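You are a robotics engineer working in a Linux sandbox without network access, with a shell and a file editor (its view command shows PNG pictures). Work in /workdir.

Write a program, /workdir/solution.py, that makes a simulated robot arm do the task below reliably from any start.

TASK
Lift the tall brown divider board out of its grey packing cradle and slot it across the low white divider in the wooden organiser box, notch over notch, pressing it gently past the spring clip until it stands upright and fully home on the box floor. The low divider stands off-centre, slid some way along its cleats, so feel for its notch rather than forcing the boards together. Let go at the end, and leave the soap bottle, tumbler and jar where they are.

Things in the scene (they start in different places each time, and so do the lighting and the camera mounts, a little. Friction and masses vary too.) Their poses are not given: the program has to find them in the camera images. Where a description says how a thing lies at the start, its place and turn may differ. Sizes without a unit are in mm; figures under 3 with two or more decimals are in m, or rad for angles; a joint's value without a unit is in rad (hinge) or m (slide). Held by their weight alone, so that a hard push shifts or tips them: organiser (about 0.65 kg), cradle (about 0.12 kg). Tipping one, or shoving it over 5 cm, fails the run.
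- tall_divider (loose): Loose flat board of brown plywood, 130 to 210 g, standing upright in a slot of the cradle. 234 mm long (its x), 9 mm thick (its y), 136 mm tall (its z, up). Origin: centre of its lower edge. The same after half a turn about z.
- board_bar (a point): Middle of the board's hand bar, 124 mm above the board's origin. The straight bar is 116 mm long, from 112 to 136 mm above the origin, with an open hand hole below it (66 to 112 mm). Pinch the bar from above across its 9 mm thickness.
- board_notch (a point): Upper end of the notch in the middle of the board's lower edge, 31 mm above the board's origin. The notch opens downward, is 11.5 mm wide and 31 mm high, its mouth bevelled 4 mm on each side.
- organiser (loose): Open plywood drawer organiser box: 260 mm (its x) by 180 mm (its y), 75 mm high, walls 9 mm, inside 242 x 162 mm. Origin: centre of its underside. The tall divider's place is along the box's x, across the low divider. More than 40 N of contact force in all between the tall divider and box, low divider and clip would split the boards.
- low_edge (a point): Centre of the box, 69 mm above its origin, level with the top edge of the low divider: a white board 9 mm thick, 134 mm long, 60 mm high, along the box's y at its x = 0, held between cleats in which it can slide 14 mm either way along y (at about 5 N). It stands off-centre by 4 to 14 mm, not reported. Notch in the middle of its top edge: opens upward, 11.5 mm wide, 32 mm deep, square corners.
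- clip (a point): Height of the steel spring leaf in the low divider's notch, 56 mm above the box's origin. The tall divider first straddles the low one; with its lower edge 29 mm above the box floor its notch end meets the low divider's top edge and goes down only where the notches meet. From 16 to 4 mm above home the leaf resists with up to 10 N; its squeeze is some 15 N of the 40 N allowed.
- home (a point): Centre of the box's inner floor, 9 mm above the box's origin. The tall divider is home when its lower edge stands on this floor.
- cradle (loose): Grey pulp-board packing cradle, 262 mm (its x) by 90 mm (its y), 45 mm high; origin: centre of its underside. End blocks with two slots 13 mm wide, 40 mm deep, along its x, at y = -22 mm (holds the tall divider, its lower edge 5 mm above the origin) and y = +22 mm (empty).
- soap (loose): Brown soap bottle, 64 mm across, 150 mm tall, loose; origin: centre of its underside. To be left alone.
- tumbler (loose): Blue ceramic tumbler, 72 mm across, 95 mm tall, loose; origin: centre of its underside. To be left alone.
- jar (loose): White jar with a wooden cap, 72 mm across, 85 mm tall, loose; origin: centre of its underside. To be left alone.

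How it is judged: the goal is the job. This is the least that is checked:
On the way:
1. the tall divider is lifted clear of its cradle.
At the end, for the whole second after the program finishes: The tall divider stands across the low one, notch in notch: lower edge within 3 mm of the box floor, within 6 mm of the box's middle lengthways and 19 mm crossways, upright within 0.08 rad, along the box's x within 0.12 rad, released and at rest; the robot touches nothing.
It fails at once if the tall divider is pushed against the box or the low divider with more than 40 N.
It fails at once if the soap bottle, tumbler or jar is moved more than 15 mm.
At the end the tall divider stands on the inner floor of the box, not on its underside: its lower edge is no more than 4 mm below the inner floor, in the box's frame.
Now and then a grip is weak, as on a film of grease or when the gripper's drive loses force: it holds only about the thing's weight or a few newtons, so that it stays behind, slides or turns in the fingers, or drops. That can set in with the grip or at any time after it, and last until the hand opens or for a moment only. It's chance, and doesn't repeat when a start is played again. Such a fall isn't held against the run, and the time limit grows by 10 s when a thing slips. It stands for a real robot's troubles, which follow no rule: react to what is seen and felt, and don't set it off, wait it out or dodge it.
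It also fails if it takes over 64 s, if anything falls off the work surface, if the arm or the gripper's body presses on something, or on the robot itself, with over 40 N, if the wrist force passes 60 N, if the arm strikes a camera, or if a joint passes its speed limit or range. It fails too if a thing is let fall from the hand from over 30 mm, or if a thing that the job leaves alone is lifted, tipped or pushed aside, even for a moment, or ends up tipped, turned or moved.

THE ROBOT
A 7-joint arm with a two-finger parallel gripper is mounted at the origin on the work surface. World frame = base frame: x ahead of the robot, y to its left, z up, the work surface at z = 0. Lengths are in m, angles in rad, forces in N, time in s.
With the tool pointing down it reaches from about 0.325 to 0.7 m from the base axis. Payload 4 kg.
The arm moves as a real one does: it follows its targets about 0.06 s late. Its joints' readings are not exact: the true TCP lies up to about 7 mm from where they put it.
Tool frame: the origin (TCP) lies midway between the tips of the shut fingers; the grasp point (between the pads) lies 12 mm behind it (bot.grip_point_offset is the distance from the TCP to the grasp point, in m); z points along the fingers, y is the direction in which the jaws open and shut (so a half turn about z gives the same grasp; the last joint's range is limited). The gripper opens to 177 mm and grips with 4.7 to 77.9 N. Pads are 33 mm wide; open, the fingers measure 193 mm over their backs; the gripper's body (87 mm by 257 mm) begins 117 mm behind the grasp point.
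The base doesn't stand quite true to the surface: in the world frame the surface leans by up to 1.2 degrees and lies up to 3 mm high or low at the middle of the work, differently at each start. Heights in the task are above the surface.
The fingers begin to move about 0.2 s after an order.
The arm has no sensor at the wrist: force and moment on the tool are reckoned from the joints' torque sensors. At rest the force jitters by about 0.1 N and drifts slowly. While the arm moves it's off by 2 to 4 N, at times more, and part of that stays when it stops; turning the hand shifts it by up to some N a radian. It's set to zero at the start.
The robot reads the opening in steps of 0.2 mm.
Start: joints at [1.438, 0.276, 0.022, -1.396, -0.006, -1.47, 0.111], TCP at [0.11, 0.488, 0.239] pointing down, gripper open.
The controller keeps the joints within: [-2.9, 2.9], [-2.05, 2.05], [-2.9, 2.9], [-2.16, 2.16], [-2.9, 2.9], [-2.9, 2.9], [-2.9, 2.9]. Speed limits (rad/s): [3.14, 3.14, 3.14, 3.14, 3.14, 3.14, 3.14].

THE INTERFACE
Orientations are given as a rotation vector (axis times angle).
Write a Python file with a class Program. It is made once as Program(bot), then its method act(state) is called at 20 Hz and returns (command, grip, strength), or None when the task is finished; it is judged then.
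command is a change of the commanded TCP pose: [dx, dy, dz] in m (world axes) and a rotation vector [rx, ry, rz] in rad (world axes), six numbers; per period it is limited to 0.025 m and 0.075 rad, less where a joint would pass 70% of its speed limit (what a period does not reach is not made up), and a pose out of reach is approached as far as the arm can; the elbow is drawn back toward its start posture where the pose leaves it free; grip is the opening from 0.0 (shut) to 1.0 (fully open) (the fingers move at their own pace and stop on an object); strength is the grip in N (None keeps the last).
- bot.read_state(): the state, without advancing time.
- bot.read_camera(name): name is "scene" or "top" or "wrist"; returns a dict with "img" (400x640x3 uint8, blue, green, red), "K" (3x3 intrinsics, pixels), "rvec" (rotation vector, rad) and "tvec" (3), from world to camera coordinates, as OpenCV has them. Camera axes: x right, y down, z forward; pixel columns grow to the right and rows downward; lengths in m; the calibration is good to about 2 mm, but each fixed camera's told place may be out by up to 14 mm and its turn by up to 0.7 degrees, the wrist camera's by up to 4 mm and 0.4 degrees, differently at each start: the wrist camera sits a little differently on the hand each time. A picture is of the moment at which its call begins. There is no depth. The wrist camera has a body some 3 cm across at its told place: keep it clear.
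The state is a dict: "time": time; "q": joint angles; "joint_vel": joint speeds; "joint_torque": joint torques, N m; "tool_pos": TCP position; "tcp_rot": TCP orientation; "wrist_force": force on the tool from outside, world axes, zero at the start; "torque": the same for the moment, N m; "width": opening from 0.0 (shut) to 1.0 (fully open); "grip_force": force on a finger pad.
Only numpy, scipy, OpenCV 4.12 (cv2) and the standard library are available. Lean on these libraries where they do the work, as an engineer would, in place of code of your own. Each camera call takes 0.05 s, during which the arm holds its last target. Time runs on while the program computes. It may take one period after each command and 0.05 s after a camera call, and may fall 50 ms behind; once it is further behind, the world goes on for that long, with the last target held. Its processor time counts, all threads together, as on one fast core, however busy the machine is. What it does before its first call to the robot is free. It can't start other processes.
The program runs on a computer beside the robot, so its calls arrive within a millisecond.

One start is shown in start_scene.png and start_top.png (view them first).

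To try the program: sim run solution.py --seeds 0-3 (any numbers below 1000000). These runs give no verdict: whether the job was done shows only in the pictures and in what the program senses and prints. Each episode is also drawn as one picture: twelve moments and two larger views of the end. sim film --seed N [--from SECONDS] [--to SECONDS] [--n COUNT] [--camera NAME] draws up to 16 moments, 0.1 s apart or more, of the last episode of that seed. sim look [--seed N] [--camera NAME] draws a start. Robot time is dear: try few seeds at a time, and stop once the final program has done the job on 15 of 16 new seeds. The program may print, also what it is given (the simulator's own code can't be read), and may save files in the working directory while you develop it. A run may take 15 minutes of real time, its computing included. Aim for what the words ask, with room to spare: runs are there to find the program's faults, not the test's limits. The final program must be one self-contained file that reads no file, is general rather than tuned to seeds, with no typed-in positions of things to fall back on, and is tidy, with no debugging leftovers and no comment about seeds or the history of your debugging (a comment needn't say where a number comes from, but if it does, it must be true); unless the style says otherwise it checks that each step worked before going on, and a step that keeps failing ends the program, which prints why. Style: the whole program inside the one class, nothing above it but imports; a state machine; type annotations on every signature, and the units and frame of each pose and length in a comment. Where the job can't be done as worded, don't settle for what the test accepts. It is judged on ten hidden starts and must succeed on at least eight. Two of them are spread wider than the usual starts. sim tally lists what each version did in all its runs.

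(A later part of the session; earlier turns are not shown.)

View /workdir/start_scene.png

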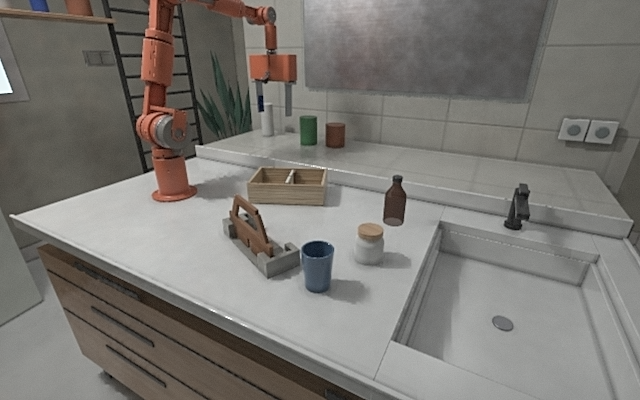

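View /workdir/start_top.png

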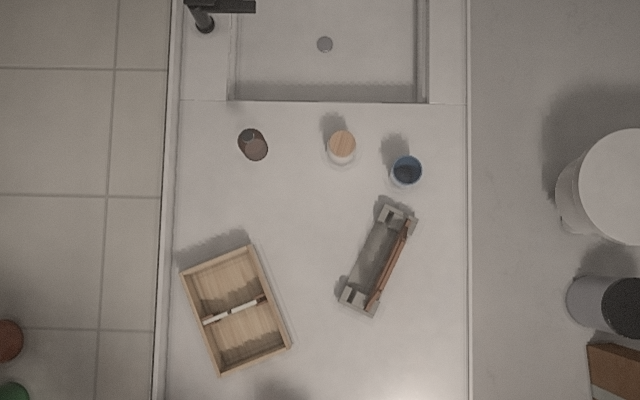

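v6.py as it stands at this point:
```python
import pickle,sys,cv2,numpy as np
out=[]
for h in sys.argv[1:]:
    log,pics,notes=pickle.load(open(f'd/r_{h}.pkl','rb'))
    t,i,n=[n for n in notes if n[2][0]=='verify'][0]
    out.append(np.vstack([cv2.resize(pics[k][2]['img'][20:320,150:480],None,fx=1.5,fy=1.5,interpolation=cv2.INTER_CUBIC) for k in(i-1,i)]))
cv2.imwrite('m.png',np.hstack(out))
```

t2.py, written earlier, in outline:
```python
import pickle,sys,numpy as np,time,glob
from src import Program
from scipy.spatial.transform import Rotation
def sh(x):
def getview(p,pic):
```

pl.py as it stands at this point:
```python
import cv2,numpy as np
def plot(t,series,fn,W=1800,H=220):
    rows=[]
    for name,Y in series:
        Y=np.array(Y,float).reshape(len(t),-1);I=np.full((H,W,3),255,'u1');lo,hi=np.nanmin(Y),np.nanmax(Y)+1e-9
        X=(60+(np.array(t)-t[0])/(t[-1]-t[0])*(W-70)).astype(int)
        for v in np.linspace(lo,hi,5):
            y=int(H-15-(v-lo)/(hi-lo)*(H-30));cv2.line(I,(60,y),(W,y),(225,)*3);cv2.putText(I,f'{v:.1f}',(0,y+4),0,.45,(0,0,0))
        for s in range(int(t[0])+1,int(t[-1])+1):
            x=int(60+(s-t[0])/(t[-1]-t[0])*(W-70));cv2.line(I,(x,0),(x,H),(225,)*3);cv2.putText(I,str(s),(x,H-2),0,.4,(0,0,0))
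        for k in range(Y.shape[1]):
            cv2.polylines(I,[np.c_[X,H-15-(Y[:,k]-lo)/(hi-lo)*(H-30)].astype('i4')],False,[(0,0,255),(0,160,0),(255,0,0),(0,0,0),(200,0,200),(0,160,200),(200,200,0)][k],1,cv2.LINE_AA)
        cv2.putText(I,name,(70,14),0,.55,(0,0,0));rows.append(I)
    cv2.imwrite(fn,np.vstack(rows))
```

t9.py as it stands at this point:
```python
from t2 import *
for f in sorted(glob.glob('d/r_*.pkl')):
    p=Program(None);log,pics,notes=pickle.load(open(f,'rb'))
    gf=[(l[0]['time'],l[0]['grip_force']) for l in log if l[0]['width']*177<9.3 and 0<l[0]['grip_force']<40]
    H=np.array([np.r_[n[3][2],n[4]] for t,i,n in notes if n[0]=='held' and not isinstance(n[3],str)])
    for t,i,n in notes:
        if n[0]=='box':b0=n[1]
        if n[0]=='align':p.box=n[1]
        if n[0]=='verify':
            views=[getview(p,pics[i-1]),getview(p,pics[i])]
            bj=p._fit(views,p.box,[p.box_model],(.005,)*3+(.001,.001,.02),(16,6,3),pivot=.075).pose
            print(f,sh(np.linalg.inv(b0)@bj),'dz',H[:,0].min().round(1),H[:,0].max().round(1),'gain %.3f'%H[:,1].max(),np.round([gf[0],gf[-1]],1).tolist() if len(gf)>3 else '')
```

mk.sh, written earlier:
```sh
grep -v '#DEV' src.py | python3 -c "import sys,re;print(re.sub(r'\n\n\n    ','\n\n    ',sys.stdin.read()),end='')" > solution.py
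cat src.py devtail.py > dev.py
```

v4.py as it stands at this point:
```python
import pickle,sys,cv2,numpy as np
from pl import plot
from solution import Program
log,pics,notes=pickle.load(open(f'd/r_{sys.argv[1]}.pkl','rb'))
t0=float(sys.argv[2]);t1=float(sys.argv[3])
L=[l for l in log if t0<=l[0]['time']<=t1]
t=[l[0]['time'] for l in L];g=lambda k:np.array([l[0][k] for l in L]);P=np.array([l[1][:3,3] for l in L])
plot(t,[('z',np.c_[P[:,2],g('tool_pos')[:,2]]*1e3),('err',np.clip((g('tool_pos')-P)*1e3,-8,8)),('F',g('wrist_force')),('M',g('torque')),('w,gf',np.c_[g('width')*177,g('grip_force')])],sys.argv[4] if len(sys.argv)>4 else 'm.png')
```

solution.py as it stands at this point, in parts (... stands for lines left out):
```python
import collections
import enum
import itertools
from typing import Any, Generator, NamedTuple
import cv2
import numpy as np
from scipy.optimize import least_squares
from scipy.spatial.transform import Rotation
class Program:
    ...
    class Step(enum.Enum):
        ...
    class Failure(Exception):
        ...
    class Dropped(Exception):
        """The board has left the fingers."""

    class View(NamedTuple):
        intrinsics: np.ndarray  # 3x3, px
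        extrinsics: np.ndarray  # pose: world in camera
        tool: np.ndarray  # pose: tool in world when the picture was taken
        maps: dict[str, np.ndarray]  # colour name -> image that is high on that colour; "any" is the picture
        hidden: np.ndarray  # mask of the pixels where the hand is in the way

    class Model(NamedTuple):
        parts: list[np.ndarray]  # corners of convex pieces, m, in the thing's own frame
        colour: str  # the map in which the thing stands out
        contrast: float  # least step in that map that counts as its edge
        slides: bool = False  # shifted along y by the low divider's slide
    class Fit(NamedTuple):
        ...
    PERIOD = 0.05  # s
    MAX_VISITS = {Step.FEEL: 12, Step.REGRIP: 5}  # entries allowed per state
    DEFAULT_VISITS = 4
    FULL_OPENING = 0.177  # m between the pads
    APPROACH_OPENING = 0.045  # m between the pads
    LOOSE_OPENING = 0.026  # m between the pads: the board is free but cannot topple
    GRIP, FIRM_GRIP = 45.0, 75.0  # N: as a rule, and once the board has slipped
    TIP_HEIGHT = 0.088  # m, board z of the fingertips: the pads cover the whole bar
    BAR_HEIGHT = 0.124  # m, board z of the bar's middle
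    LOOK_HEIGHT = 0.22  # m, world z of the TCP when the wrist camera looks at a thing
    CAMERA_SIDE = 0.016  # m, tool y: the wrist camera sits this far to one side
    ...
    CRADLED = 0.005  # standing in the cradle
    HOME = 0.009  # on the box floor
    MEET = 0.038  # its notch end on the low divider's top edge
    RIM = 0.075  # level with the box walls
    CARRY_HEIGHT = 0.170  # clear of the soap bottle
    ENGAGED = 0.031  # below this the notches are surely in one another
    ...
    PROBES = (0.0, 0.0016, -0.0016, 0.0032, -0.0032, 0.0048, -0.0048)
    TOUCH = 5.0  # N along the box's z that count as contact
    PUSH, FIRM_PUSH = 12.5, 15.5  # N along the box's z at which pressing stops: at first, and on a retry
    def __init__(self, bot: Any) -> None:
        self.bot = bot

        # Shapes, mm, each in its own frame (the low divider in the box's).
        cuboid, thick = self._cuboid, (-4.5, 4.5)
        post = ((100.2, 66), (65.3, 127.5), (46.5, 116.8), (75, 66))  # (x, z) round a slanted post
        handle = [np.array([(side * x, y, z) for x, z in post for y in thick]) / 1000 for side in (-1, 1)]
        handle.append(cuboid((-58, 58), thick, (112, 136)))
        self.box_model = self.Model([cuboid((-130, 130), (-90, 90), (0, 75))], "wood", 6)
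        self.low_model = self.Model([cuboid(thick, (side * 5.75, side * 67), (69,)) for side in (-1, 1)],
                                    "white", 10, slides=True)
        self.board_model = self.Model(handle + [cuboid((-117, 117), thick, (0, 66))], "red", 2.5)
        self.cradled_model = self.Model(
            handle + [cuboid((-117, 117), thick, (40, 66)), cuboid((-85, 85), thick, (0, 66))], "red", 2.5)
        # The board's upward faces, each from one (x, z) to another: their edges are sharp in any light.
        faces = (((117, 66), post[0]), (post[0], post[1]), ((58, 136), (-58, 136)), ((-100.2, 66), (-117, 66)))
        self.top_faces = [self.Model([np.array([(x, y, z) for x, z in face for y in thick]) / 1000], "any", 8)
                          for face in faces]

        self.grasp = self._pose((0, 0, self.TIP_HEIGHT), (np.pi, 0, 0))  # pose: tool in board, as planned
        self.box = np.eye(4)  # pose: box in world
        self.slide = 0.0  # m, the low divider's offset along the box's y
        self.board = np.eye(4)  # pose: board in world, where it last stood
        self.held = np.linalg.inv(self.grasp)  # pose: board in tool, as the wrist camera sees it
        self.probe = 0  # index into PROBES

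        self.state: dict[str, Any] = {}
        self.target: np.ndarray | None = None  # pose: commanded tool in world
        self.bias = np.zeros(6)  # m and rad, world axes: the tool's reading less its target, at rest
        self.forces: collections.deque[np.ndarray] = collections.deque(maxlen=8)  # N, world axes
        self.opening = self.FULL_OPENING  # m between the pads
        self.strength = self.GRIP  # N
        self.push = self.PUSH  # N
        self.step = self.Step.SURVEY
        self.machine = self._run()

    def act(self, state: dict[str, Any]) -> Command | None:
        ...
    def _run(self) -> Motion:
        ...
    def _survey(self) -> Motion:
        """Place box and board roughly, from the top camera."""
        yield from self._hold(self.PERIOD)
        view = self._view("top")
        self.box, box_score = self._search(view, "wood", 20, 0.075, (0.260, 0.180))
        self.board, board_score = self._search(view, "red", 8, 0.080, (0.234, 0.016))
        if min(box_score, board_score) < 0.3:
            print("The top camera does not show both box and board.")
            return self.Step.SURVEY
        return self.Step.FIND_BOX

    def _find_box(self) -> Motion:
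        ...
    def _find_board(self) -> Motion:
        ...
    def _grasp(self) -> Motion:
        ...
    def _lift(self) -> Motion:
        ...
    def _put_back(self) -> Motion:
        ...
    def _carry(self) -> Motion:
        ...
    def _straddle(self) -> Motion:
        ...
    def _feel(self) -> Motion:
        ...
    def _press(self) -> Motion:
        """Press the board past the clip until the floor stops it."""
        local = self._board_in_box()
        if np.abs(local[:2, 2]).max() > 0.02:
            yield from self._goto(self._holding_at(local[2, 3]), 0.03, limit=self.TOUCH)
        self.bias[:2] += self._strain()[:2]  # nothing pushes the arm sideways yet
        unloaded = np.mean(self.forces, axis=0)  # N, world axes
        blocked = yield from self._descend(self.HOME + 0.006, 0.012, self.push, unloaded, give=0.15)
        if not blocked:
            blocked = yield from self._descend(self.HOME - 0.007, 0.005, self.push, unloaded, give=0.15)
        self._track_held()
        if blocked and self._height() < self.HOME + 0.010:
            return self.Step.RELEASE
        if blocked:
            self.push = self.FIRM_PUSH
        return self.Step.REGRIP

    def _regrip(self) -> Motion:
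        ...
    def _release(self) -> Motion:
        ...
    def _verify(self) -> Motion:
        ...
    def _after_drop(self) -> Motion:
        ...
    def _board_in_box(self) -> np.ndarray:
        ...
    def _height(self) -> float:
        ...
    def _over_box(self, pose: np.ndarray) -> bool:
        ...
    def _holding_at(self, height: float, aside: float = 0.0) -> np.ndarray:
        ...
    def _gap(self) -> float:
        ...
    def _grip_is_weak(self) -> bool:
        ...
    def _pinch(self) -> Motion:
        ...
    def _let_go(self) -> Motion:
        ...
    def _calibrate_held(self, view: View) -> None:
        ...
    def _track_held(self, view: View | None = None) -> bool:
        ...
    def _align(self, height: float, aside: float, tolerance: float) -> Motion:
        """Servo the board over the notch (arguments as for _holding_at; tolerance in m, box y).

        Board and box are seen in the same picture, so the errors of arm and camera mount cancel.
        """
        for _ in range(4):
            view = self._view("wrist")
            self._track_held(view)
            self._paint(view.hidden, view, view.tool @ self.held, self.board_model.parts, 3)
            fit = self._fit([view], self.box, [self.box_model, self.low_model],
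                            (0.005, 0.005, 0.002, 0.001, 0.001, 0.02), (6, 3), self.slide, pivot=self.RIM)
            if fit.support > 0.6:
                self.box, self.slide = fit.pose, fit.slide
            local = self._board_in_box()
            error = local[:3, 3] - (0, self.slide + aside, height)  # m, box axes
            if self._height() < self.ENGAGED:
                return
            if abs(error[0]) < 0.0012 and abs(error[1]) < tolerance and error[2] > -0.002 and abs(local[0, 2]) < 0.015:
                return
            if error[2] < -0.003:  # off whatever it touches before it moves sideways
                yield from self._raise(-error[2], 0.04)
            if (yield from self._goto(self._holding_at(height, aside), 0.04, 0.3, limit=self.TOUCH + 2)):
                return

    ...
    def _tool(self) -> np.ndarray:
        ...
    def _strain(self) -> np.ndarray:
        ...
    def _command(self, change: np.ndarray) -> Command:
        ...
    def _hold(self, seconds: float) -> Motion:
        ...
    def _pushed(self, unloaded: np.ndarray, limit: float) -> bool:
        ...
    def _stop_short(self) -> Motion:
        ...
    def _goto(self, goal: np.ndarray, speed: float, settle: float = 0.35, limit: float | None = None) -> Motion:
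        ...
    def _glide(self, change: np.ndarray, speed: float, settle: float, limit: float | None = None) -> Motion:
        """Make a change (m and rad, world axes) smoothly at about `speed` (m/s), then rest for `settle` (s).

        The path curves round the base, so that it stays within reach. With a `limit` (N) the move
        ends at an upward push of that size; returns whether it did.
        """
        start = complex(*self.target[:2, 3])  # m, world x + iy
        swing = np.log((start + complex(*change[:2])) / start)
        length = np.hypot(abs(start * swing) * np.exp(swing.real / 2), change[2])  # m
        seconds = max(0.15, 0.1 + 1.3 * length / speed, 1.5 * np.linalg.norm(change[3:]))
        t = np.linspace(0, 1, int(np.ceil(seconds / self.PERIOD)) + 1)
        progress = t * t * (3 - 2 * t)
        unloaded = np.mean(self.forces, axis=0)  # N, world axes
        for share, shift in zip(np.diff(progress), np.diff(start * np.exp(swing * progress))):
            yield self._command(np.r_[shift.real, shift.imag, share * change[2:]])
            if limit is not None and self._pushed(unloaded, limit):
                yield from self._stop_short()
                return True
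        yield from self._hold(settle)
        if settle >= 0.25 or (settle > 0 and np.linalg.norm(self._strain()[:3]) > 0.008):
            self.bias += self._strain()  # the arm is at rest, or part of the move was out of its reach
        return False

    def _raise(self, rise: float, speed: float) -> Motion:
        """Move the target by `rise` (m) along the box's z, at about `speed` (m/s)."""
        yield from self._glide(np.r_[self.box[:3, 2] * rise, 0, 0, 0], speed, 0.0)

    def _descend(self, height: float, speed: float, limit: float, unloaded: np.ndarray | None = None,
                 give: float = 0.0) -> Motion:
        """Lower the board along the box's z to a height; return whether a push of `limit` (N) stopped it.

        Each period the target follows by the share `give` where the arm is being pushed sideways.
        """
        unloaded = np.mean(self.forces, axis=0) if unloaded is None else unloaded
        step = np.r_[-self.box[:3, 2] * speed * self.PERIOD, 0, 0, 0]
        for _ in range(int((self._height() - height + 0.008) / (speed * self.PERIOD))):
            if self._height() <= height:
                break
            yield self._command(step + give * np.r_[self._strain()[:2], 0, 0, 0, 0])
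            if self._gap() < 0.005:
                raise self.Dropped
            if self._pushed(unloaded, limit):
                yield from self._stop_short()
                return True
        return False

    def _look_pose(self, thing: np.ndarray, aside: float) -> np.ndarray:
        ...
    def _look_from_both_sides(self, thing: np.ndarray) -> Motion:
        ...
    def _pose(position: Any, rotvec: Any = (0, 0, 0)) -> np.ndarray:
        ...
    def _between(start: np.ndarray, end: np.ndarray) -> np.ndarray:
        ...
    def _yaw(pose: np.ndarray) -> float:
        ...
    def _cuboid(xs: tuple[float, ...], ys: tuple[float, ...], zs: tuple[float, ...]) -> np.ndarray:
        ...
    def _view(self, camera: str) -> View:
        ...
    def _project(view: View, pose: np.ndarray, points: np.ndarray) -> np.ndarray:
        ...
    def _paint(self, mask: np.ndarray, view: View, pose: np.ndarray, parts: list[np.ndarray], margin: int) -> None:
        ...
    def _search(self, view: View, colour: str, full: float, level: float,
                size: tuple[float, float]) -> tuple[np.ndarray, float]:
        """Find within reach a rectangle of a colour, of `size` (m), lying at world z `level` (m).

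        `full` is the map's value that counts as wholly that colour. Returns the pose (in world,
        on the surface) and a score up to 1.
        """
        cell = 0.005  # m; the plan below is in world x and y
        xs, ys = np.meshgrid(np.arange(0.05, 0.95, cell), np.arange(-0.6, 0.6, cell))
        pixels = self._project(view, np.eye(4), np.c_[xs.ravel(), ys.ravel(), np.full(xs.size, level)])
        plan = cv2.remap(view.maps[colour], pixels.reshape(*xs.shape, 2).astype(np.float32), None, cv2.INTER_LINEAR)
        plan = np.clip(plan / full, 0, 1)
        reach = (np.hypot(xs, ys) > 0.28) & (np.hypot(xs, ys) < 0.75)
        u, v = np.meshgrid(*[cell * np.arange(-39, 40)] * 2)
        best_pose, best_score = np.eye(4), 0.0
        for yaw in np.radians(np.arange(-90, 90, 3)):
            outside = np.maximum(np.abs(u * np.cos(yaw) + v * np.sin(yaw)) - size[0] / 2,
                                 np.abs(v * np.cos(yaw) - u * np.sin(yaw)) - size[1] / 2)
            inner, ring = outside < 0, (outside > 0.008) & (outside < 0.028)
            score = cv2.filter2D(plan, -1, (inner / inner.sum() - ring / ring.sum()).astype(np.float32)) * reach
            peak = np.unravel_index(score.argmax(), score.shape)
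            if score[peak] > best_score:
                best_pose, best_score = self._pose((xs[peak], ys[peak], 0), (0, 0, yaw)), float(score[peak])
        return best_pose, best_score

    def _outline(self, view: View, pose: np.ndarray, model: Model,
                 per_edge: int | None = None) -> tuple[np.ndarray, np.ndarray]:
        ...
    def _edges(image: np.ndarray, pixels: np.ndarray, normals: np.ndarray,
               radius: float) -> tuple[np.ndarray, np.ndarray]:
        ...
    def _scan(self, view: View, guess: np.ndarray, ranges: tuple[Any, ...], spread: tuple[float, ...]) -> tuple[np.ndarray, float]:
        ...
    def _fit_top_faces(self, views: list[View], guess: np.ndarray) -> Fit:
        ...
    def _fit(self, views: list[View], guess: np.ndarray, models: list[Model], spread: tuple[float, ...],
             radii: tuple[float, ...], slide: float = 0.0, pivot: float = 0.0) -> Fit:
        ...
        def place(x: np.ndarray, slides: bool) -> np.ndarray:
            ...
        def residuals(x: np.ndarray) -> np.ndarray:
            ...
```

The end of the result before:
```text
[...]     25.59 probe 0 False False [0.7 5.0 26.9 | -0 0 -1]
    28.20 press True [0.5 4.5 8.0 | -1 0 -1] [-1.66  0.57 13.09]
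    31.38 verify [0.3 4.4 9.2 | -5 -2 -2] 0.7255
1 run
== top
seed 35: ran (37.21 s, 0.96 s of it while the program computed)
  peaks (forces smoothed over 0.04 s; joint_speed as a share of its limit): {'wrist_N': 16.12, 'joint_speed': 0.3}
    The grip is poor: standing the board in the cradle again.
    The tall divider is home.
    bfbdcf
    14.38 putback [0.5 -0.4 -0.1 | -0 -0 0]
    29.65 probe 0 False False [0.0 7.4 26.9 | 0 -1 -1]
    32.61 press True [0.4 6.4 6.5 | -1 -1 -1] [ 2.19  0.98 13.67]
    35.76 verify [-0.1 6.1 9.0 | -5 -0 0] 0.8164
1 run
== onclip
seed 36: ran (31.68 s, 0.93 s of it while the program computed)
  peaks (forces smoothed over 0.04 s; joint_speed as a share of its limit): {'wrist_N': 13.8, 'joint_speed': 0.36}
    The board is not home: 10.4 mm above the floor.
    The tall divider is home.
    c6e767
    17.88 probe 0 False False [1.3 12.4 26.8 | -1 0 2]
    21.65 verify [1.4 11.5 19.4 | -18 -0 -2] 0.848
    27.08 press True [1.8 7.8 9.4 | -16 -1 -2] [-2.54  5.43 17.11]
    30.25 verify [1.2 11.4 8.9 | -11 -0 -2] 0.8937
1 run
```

```bash
cd /workdir; python3 - <<'E'
s=open('src.py').read()
def rep(a,b,n=1):
    global s
    assert s.count(a)>=1,a
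    s=s.replace(a,b)
rep("        self.bias[:2] += self._strain()[:2]  # nothing pushes the arm sideways yet\n","")
rep(", give=0.15","")
rep('''unloaded: np.ndarray | None = None,
                 give: float = 0.0) -> Motion:
        """Lower the board along the box's z to a height; return whether a push of `limit` (N) stopped it.

        Each period the target follows by the share `give` where the arm is being pushed sideways.
        """''','''unloaded: np.ndarray | None = None) -> Motion:
        """Lower the board along the box's z to a height; return whether a push of `limit` (N) stopped it."""''')
rep("step + give * np.r_[self._strain()[:2], 0, 0, 0, 0]","step")
open('src.py','w').write(s)
E
grep -E "align|box" d/r_90fc7f.txt | cut -c1-140; python3 v6.py 90fc7f daca40; cat > t10.py <<'E'
from t2 import *
for f in sorted(glob.glob('d/r_*.pkl')+glob.glob('old/r_*.pkl')):
    p=Program(None);log,pics,notes=pickle.load(open(f,'rb'));v=getview(p,pics[0]);r=[]
    for a in(("wood",20,.075,(.26,.18)),("red",8,.08,(.234,.016))):
        T,s=p._search(v,*a);m=v.maps[a[0]].copy();M=np.zeros((400,640),'u1')
        p._paint(M,v,T,[p._cuboid((-140,140),(-100,100) if a[0]=='wood' else(-25,25),(0,75,100))],2);m[M>0]=0
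        r+=[s,p._search(v._replace(maps={a[0]:m}),*a)[1],T[0,3],T[1,3],p._yaw(T)]
    print(f[-10:-4],np.round(r,2).tolist())
E
python3 t10.py
```

View /workdir/m.png

```text
4.03 box [570.3 -138.3 -2.6 | -5 -28 -21] 0.005997 0.9697
14.01 align [570.1 -137.6 -2.3 | -4 -28 -21] 0.005855 0.933 [0.6 6.0 89.5 | 2 -1 2] [0.58 0.17 4.53]
16.45 align [569.9 -137.4 -2.3 | -4 -28 -22] 0.005877 0.9797 [0.4 5.3 43.9 | 1 -1 1] [ 0.42 -4.05  0.94]
17.16 align [569.9 -137.4 -2.3 | -4 -28 -21] 0.00592 0.9751 [-1.0 7.5 42.2 | -1 1 -6] [-0.96 -1.95 -0.84]
17.76 align [569.8 -137.3 -2.3 | -4 -28 -21] 0.00585 0.9747 [1.3 13.1 44.0 | 0 -2 8] [1.3  3.73 0.99]
18.41 align [569.8 -137.3 -2.3 | -4 -28 -21] 0.005874 0.9848 [0.1 6.8 44.1 | -1 -2 -4] [ 0.14 -2.53  1.06]
19.66 align [569.8 -137.2 -2.2 | -3 -28 -22] 0.005864 0.9801 [-0.7 9.6 37.9 | -1 2 1] [-0.71 -1.4  -5.07]
20.59 align [568.2 -136.9 -2.3 | -3 -27 -19] 0.005873 0.975 [0.1 11.2 41.9 | 0 4 -3] [ 0.1   0.2  -1.13]
21.52 align [568.2 -136.9 -2.3 | -3 -27 -19] 0.005856 0.9797 [1.8 11.4 38.2 | -1 -1 -1] [ 1.81  3.64 -4.84]
22.49 align [568.2 -136.9 -2.2 | -2 -27 -20] 0.005859 0.9796 [1.9 7.6 44.4 | -1 -3 2] [ 1.87 -0.14  1.37]
23.09 align [568.3 -136.9 -2.2 | -2 -27 -20] 0.005893 0.98 [-0.6 7.7 42.7 | -1 0 0] [-0.6  -0.14 -0.32]
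01b1d3 [0.82, 0.23, 0.5, 0.11, -0.37, 0.85, 0.33, 0.56, -0.15, -0.37]
05b8bf [0.92, 0.22, 0.5, -0.12, -0.37, 0.88, 0.53, 0.57, 0.13, 0.05]
20c184 [0.9, 0.22, 0.51, 0.1, -0.37, 0.9, 0.45, 0.6, -0.14, -0.26]
2554bb [0.8, 0.23, 0.41, 0.17, 0.16, 0.81, 0.5, 0.51, -0.18, 0.37]
3ee59c [0.88, 0.24, 0.56, -0.05, -0.37, 0.78, 0.44, 0.5, 0.21, 0.0]
40a12e [0.81, 0.29, 0.37, 0.22, 0.1, 0.79, 0.48, 0.45, -0.21, -0.37]
821389 [0.82, 0.18, 0.38, -0.22, 0.16, 0.87, 0.45, 0.46, 0.03, 0.31]
90fc7f [0.87, 0.17, 0.58, -0.13, -0.05, 0.82, 0.56, 0.43, 0.11, -0.31]
91d49e [0.85, 0.29, 0.44, -0.08, 0.0, 0.87, 0.58, 0.47, 0.11, -0.37]
9d438f [0.86, 0.21, 0.52, -0.14, 0.05, 0.91, 0.55, 0.44, 0.07, 0.42]
bfbdcf [0.88, 0.18, 0.47, -0.17, 0.42, 0.73, 0.53, 0.39, 0.2, 0.37]
c6e767 [0.87, 0.25, 0.56, 0.11, -0.1, 0.78, 0.44, 0.58, -0.23, 0.31]
d7eb4f [0.89, 0.29, 0.49, -0.16, -0.16, 0.91, 0.54, 0.48, 0.06, 0.16]
daca40 [0.89, 0.25, 0.55, -0.11, -0.21, 0.8, 0.53, 0.43, 0.1, 0.0]
e5092f [0.83, 0.24, 0.44, 0.07, -0.42, 0.79, 0.35, 0.46, -0.26, -0.16]
e8c13b [0.85, 0.27, 0.55, 0.2, -0.1, 0.83, 0.46, 0.56, -0.16, 0.1]
e9f14e [0.89, 0.23, 0.41, -0.07, -0.16, 0.83, 0.51, 0.55, 0.17, 0.31]
13bca0 [0.83, 0.27, 0.48, 0.17, -0.42, 0.72, 0.49, 0.58, -0.16, 0.21]
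197736 [0.88, 0.22, 0.37, -0.2, -0.21, 0.88, 0.54, 0.4, 0.15, -0.42]
236d3c [0.85, 0.23, 0.46, -0.08, 0.31, 0.88, 0.5, 0.63, 0.21, 0.21]
290597 [0.83, 0.27, 0.48, 0.17, -0.42, 0.72, 0.49, 0.59, -0.15, 0.21]
2d8b39 [0.84, 0.29, 0.43, -0.2, 0.26, 0.83, 0.56, 0.54, 0.21, 0.37]
52cba4 [0.83, 0.15, 0.51, -0.22, -0.26, 0.8, 0.52, 0.45, 0.04, 0.31]
61bc33 [0.83, 0.26, 0.49, -0.04, 0.42, 0.82, 0.38, 0.39, 0.21, -0.1]
6bec23 [0.83, 0.26, 0.49, -0.04, 0.42, 0.82, 0.39, 0.39, 0.21, -0.1]
99344f [0.86, 0.27, 0.54, -0.06, -0.31, 0.83, 0.42, 0.5, 0.23, -0.37]
acd3dc [0.88, 0.28, 0.44, 0.17, 0.26, 0.8, 0.46, 0.44, -0.23, -0.1]
aecfbd [0.87, 0.25, 0.5, -0.14, -0.21, 0.87, 0.51, 0.54, 0.22, -0.47]
c9cb53 [0.88, 0.2, 0.48, 0.16, -0.1, 0.89, 0.51, 0.48, -0.2, -0.16]
cc638f [0.82, 0.27, 0.61, 0.22, -0.31, 0.83, 0.52, 0.44, -0.22, 0.31]
d2963c [0.87, 0.23, 0.57, 0.16, -0.37, 0.9, 0.48, 0.52, -0.07, -0.31]
daefb0 [0.83, 0.2, 0.53, -0.19, 0.05, 0.91, 0.57, 0.54, 0.05, -0.31]
e55ee4 [0.82, 0.26, 0.45, 0.16, -0.37, 0.87, 0.46, 0.54, -0.08, -0.42]
fcc60c [0.86, 0.31, 0.42, 0.08, -0.42, 0.75, 0.51, 0.38, -0.26, -0.31]
```

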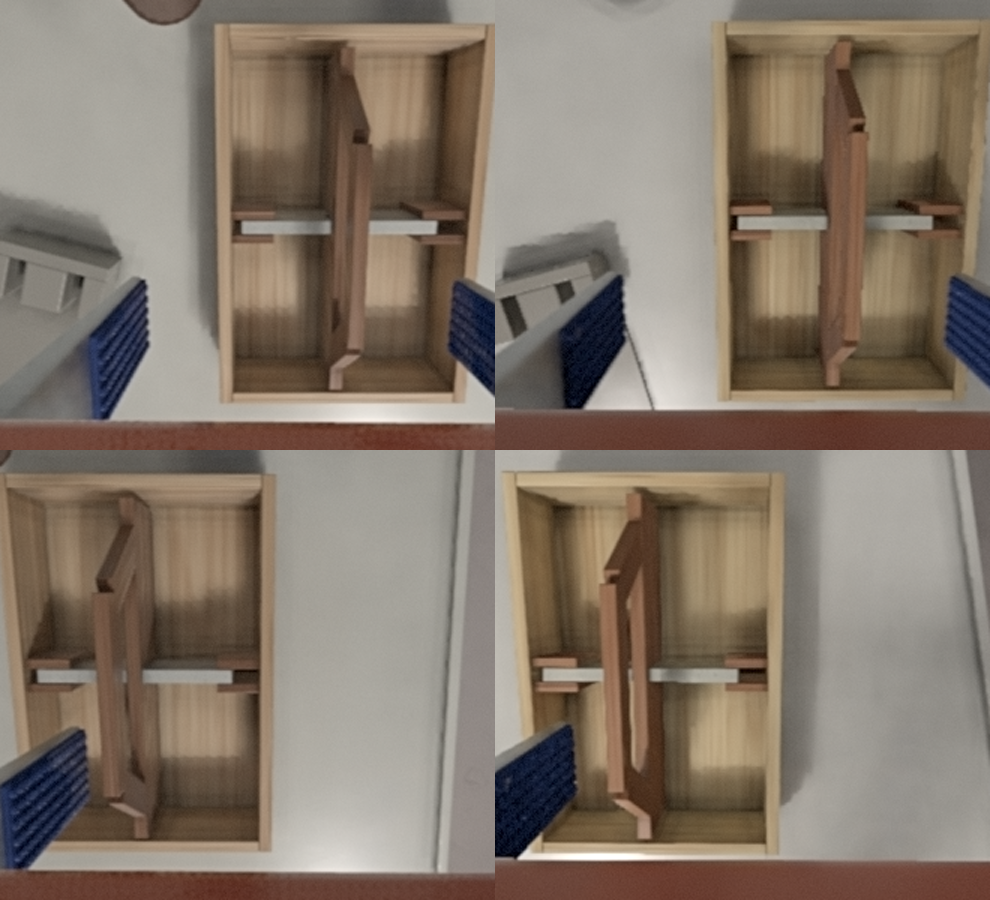

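```bash
cd /workdir; cat > v8.py <<'E'
import pickle,sys,numpy as np
from pl import plot
S=[]
log,pics,notes=pickle.load(open(f'd/r_{sys.argv[1]}.pkl','rb'))
L=[l for l in log if float(sys.argv[2])<=l[0]['time']<=float(sys.argv[3])]
t=[l[0]['time'] for l in L];g=lambda k:np.array([l[0][k] for l in L]);P=np.array([l[1][:3,3] for l in L]);Q=g('tool_pos')
plot(t,[(n,np.c_[P[:,k]-P[0,k],Q[:,k]-Q[0,k]]*1e3) for k,n in enumerate('xyz')]+[('dq',(g('q')-g('q')[0])*1e3)],'m.png',H=300)
E
python3 v8.py 90fc7f 16 24; for f in d/r_*.txt; do grep align $f | sed 's/.*\] \[/[/' | tr -d '\n'; echo; done
```

View /workdir/m.png

```text
[ 0.85 -0.67  6.26][0.86 0.02 1.24]
[0.82 0.84 6.51][0.99 0.02 0.67]
[ 0.88 -0.36  6.61][ 0.54  0.08 -0.12]
[-0.09 -0.76  4.74][ 0.29 -0.46  1.03]
[ 0.8  -0.1   4.86][ 1.08 -0.41  0.44]
[ 0.49 -0.3   5.44][0.9  0.5  0.54]
[ 0.72 -0.07  4.61][ 0.54 -0.96  0.65][-1.18 -0.72 -0.11][ 0.08 -0.23  0.35]
[0.58 0.17 4.53][ 0.42 -4.05  0.94][-0.96 -1.95 -0.84][1.3  3.73 0.99][ 0.14 -2.53  1.06][-0.71 -1.4  -5.07][ 0.1   0.2  -1.13][ 1.81  3.64 -4.84][ 1.87 -0.14  1.37][-0.6  -0.14 -0.32]
[1.66 0.87 6.1 ][-0.41 -0.66  0.28][ 0.02 -0.62  0.42][-0.1   0.04 -0.3 ]
[ 0.18 -0.35  4.71][ 0.14 -0.51  1.04]
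[0.35 0.21 3.84][ 0.01 -0.11  0.39]
[ 0.83 -0.48  6.95][ 1.16 -0.02  0.35]
[0.86 1.24 5.7 ][ 0.73 -1.    1.21][-0.56 -0.57 -0.4 ]
[ 0.93 -0.28 11.3 ]
[1.3  0.24 6.6 ][-1.01 -0.48 -0.72][-1.25  0.09  0.64][-0.47 -0.39 -0.25]
[1.37 0.44 6.22][-0.77 -0.2  -0.82][-0.45 -0.    0.66]
[ 1.75 -0.58  6.79][-1.35  0.34 -1.13][ 0.03 -0.31  0.08][ 0.29 -0.53  0.81]
```

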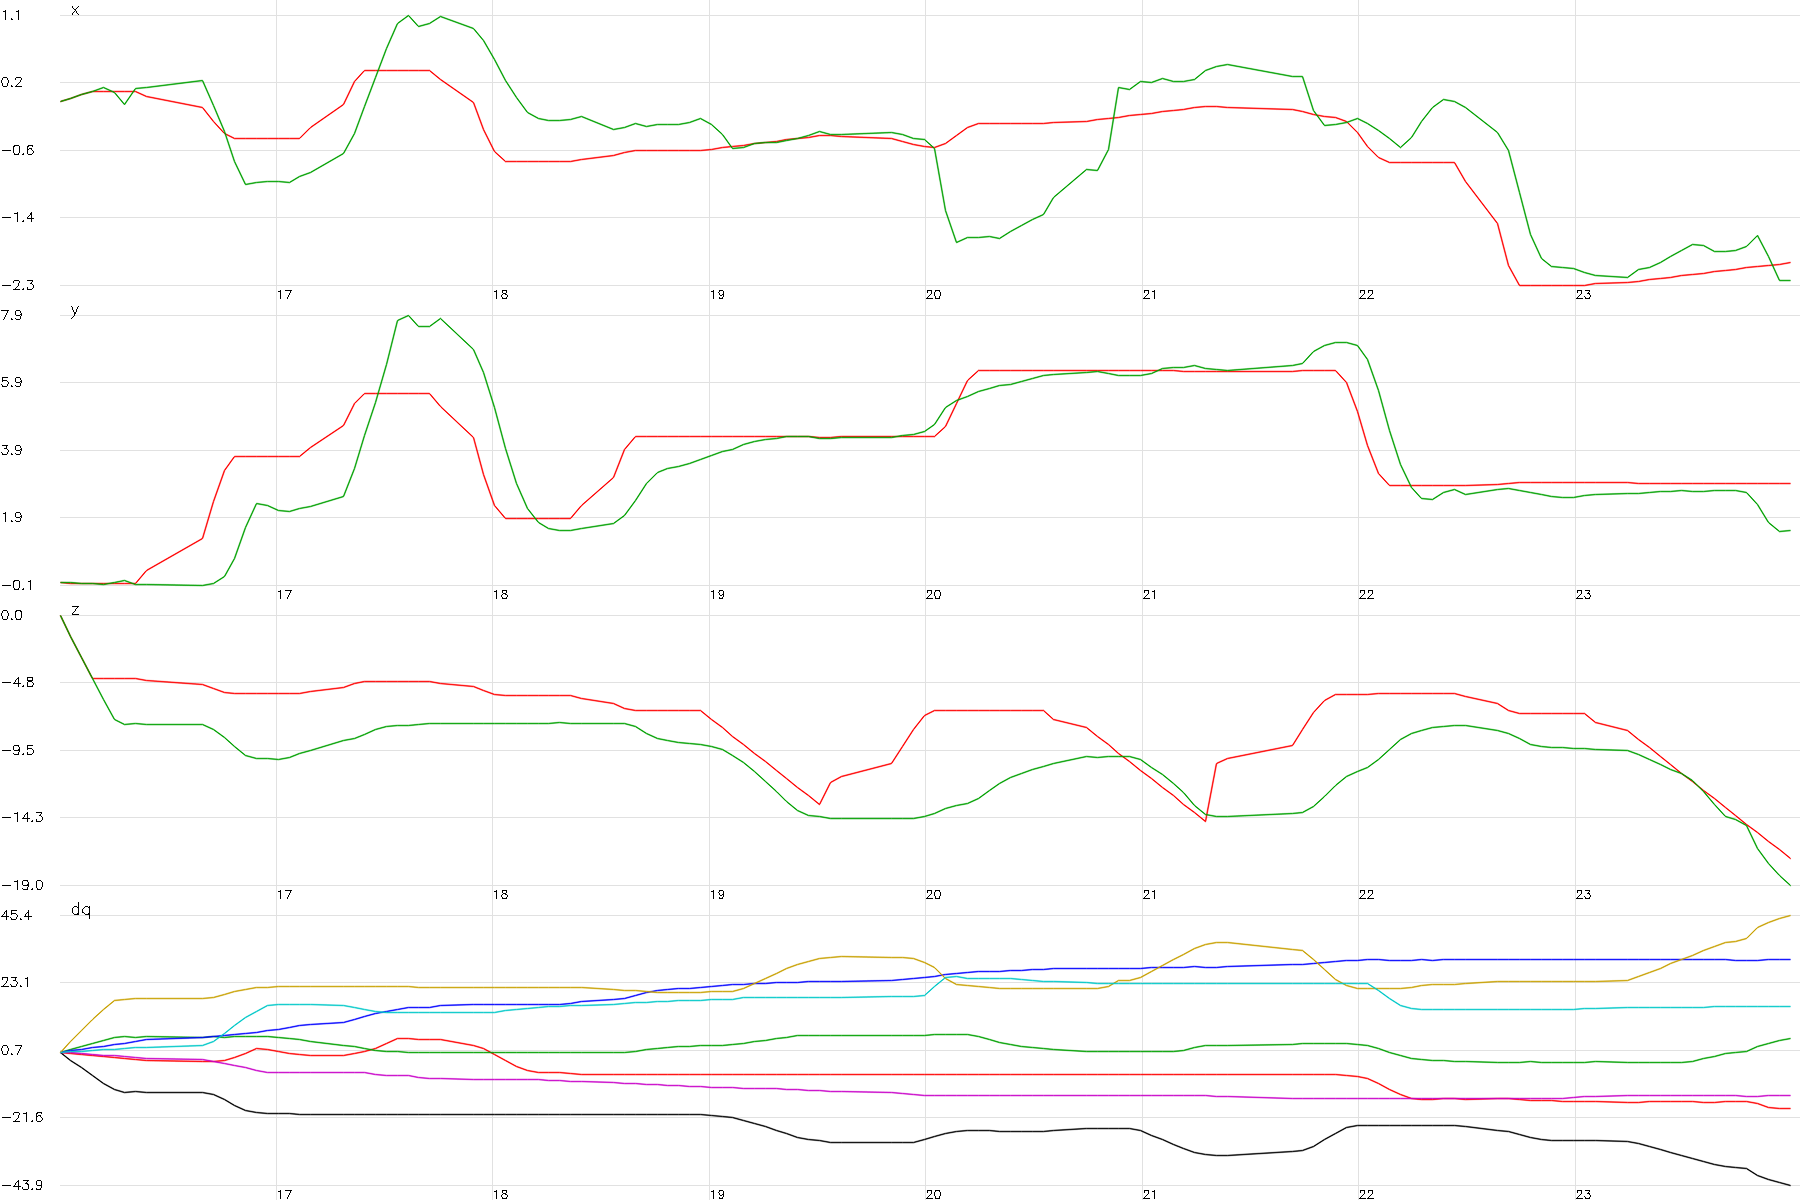

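```bash
cd /workdir; python3 - <<'E'
s=open('src.py').read()
def rep(a,b,n=1):
    global s
    assert s.count(a)>=1,a
    s=s.replace(a,b)
rep('''        if settle >= 0.25 or (settle > 0 and np.linalg.norm(self._strain()[:3]) > 0.008):
            self.bias += self._strain()  # the arm is at rest, or part of the move was out of its reach
''','''        if settle > 0 and np.linalg.norm(self._strain()[:3]) > 0.008:
            self.bias += self._strain()  # part of the move was out of reach, and is not made up
        elif settle >= 0.25:  # joint friction leaves the arm a little short each time, so take the average
            self.rests += 1
            self.bias += self._strain() / min(self.rests, 4)
''')
rep("        self.forces: coll","        self.rests = 0  # how often the bias has been sampled\n        self.forces: coll")
rep("0.04, 0.3, limit=self.TOUCH + 2","0.03, 0.45, limit=self.TOUCH + 2")
rep("for _ in range(4):\n            view","for _ in range(3):\n            view")
rep('''        self.board, board_score =''','''        self._paint(view.hidden, view, self.box, self.box_model.parts, 2)
        self.board, board_score =''')
rep('''        plan = cv2.remap(view.maps[colour], pixels.reshape(*xs.shape, 2).astype(np.float32), None, cv2.INTER_LINEAR)
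        plan = np.clip(plan / full, 0, 1)
''','''        shade = np.clip(view.maps[colour] / full, 0, 1) * (1 - view.hidden)
        plan = cv2.remap(shade, pixels.reshape(*xs.shape, 2).astype(np.float32), None, cv2.INTER_LINEAR)
''')
rep("# mask of the pixels where the hand is in the way","# mask of the pixels to leave out, such as those of the hand")
open('src.py','w').write(s)
E
sh mk.sh; mv d/r_* old/; sed -i 's/p+.002 for/p+.0033 for/' inj.py; for a in aside:31 asideweak:37 onclip:38; do m=${a%:*}; (cat dev.py inj.py; echo "MODE='$m'") > inj_$m.py; echo "== $m"; sim run inj_$m.py --seeds ${a#*:} | grep -v -e drawn -e printed; done;  sim run dev.py --seeds 40-45 | grep -v -e drawn -e printed; for f in d/r_*.txt; do grep align $f | sed 's/.*\] \[/[/' | tr -d '\n'; echo; done; python3 t9.py
```

```text
== aside
seed 31: ran (35.24 s, 1.94 s of it while the program computed)
  peaks (forces smoothed over 0.04 s; joint_speed as a share of its limit): {'wrist_N': 12.62, 'joint_speed': 0.33}
    The tall divider is home.
    90fc7f
    18.93 probe 0 True False [0.2 9.2 38.1 | -0 -2 -1]
    20.96 probe 1 True False [0.3 10.8 38.0 | -1 -2 0]
    23.03 probe 2 True False [0.7 7.7 37.7 | -0 -3 0]
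    25.21 probe 3 True False [0.6 12.7 38.2 | -1 -3 1]
    28.11 probe 4 False False [0.0 5.3 26.9 | -0 -1 -1]
    30.61 press True [-0.3 5.4 9.2 | -1 -0 -1] [-0.05 -2.73 13.59]
    33.77 verify [-0.8 4.9 9.0 | -5 1 -2] 0.7891
1 run
== asideweak
seed 37: ran (32.05 s, 1.5 s of it while the program computed)
  peaks (forces smoothed over 0.04 s; joint_speed as a share of its limit): {'wrist_N': 13.68, 'joint_speed': 0.46}
    The board does not follow the fingers: pinching it afresh.
    The tall divider is home.
    6a7585
    18.76 probe 0 True False [0.0 8.8 38.5 | -0 -2 1]
    22.18 probe 1 True False [-0.2 10.6 37.8 | -0 -1 -0]
    24.95 probe 2 False False [-1.5 5.4 26.5 | -2 0 -10]
    27.42 press True [-0.8 7.0 9.1 | -0 0 -2] [-1.63 -1.82 12.92]
    30.58 verify [-0.1 0.5 8.3 | -56 -4 -1] 0.6378
1 run
== onclip
seed 38: ran (32.18 s, 1.13 s of it while the program computed)
  peaks (forces smoothed over 0.04 s; joint_speed as a share of its limit): {'wrist_N': 16.77, 'joint_speed': 0.27}
    The board is not home: 10.5 mm above the floor.
    The tall divider is home.
    a59e4f
    18.27 probe 0 False False [-0.8 9.7 26.7 | -1 3 -1]
    21.97 verify [0.4 9.1 19.5 | -11 -1 -2] 0.8398
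    27.57 press True [1.6 8.3 8.2 | -11 -3 -2] [-5.78 -0.63 16.34]
    30.74 verify [0.6 9.2 8.2 | -6 2 -3] 0.8189
1 run
seed 40: ran (29.32 s, 0.92 s of it while the program computed)
  peaks (forces smoothed over 0.04 s; joint_speed as a share of its limit): {'wrist_N': 11.73, 'joint_speed': 0.23}
    The board does not follow the fingers: pinching it afresh.
    The tall divider is home.
    07b0b2
    18.13 probe 0 False False [0.2 4.4 26.9 | -1 1 -2]
    21.68 press False [0.2 5.0 1.8 | -0 1 -2] [ 0.22 -0.45  3.57]
    21.68 slip [-0.26 -0.   10.4  -0.   -0.27 -0.  ] 0.9481 0.03919
    24.73 press True [1.3 4.8 8.8 | -2 -3 -1] [-1.87 -0.84 13.2 ]
    27.88 verify [1.0 3.2 8.2 | -5 -7 3] 0.811
seed 41: ran (24.04 s, 0.69 s of it while the program computed)
  peaks (forces smoothed over 0.04 s; joint_speed as a share of its limit): {'wrist_N': 12.1, 'joint_speed': 0.21}
    The tall divider is home.
    d9af47
    16.91 probe 0 False False [-0.2 7.5 27.0 | 1 -0 -1]
    19.46 press True [-0.1 7.1 9.2 | -1 -1 -1] [ 0.75 -0.51 13.02]
    22.61 verify [-0.7 7.0 9.0 | -2 1 -2] 0.8504
seed 42: ran (25.93 s, 0.93 s of it while the program computed)
  peaks (forces smoothed over 0.04 s; joint_speed as a share of its limit): {'wrist_N': 11.65, 'joint_speed': 0.25}
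    The tall divider is home.
    949186
    18.72 probe 0 False False [-0.3 11.0 27.0 | -1 -0 -1]
    21.32 press True [0.2 10.9 8.7 | -1 -1 -1] [ 2.35  0.98 12.68]
    24.48 verify [0.1 10.8 9.0 | -5 -5 -1] 0.7969
seed 43: ran (25.17 s, 0.97 s of it while the program computed)
  peaks (forces smoothed over 0.04 s; joint_speed as a share of its limit): {'wrist_N': 12.82, 'joint_speed': 0.22}
    The tall divider is home.
    3c0eb6
    18.02 probe 0 False False [0.7 6.1 26.8 | 1 -3 -0]
    20.57 press True [1.3 5.6 9.5 | 1 -4 -2] [ 1.12 -1.29 12.99]
    23.73 verify [0.8 5.1 8.2 | -13 -5 -5] 0.7461
seed 44: ran (24.68 s, 0.78 s of it while the program computed)
  peaks (forces smoothed over 0.04 s; joint_speed as a share of its limit): {'wrist_N': 12.37, 'joint_speed': 0.23}
    The tall divider is home.
    aff5e8
    17.64 probe 0 False False [0.0 12.6 26.7 | -1 -2 0]
    20.19 press True [0.1 12.5 8.5 | -1 -2 0] [ 0.82  1.31 12.91]
    23.24 verify [-0.1 11.8 8.1 | -2 -7 7] 0.716
seed 45: ran (25.9 s, 1.0 s of it while the program computed)
  peaks (forces smoothed over 0.04 s; joint_speed as a share of its limit): {'wrist_N': 13.3, 'joint_speed': 0.27}
    The tall divider is home.
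    e574af
    18.89 probe 0 False False [0.1 8.5 26.9 | -1 -2 0]
    21.24 press True [2.0 8.2 10.6 | -2 -6 1] [ 1.52  0.67 13.82]
    24.44 verify [-0.6 7.6 9.7 | -10 13 -1] 0.8071
6 run
[0.76 0.5  5.76][0.14 0.31 0.95]
[-0.18 -0.34  5.64][ 0.2  -0.17  0.89]
[0.61 0.26 5.51][ 0.5  -3.69  0.89][ 0.19  0.02 -0.05][ 0.07 -1.5  -4.9 ][ 0.38 -0.11  0.41][-0.26  3.42 -5.08][-0.24  0.33  0.35]
[ 0.01 -0.44  4.39][-0.12 -4.65  0.96][-0.81 -1.48 -0.37][0.16 0.37 0.16][ 0.19 -1.85 -5.08][-0.72 -0.31  0.04][ 0.33  3.03 -5.01][-0.71 -0.13 -0.1 ][ 0.63 -4.92 -5.04][-0.09 -0.16  0.3 ][ 0.61  6.46 -4.95][-0.05 -0.19 -0.17]
[-0.34 -0.98  6.2 ][ 0.08 -1.11  1.32][-0.56 -0.82  0.08][-1.17 -0.59 -0.51]
[-0.02 -0.14  5.2 ][-0.03  0.19  0.77]
[-0.65 -0.75  5.96][-0.52 -0.36  0.15]
[ 0.27 -1.16  5.15][-0.48 -0.47  0.49]
[ 0.15 -1.81  5.98][-0.91 -0.37 -0.33][-0.2  -0.22  0.36]
d/r_07b0b2.pkl [-0.7  1.9 -0.7  0.   7.4 -1.4] dz -2.5 10.4 gain 0.039 
d/r_3c0eb6.pkl [-0.5  0.1 -1.1 -0.2  8.9  0.1] dz -2.1 0.9 gain 0.000 
d/r_6a7585.pkl [-0.2  2.9 -0.4  0.5  6.  -0.8] dz -5.1 3.6 gain 0.002 
d/r_90fc7f.pkl [-0.1  1.1 -0.4  2.8  3.4 -0. ] dz -2.5 0.9 gain 0.000 
d/r_949186.pkl [-0.4  0.4 -0.6  1.1  7.1 -0.2] dz -1.2 1.1 gain 0.004 
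d/r_a59e4f.pkl [-0.6  0.2 -1.   0.1  3.8 -0.3] dz -1.5 2.4 gain 0.004 
d/r_a59e4f.pkl [-0.6  0.1 -1.   0.1  5.8  0.6] dz -1.5 2.4 gain 0.004 
d/r_aff5e8.pkl [-0.4  0.3 -0.9  1.3  6.4 -0.2] dz -4.5 5.0 gain 0.001 
d/r_d9af47.pkl [-0.2  0.3 -0.2  0.2  0.4  0. ] dz -1.7 1.6 gain 0.000 
d/r_e574af.pkl [-0.   0.2 -0.6  0.1  1.5  0.3] dz -3.1 0.7 gain 0.000
```

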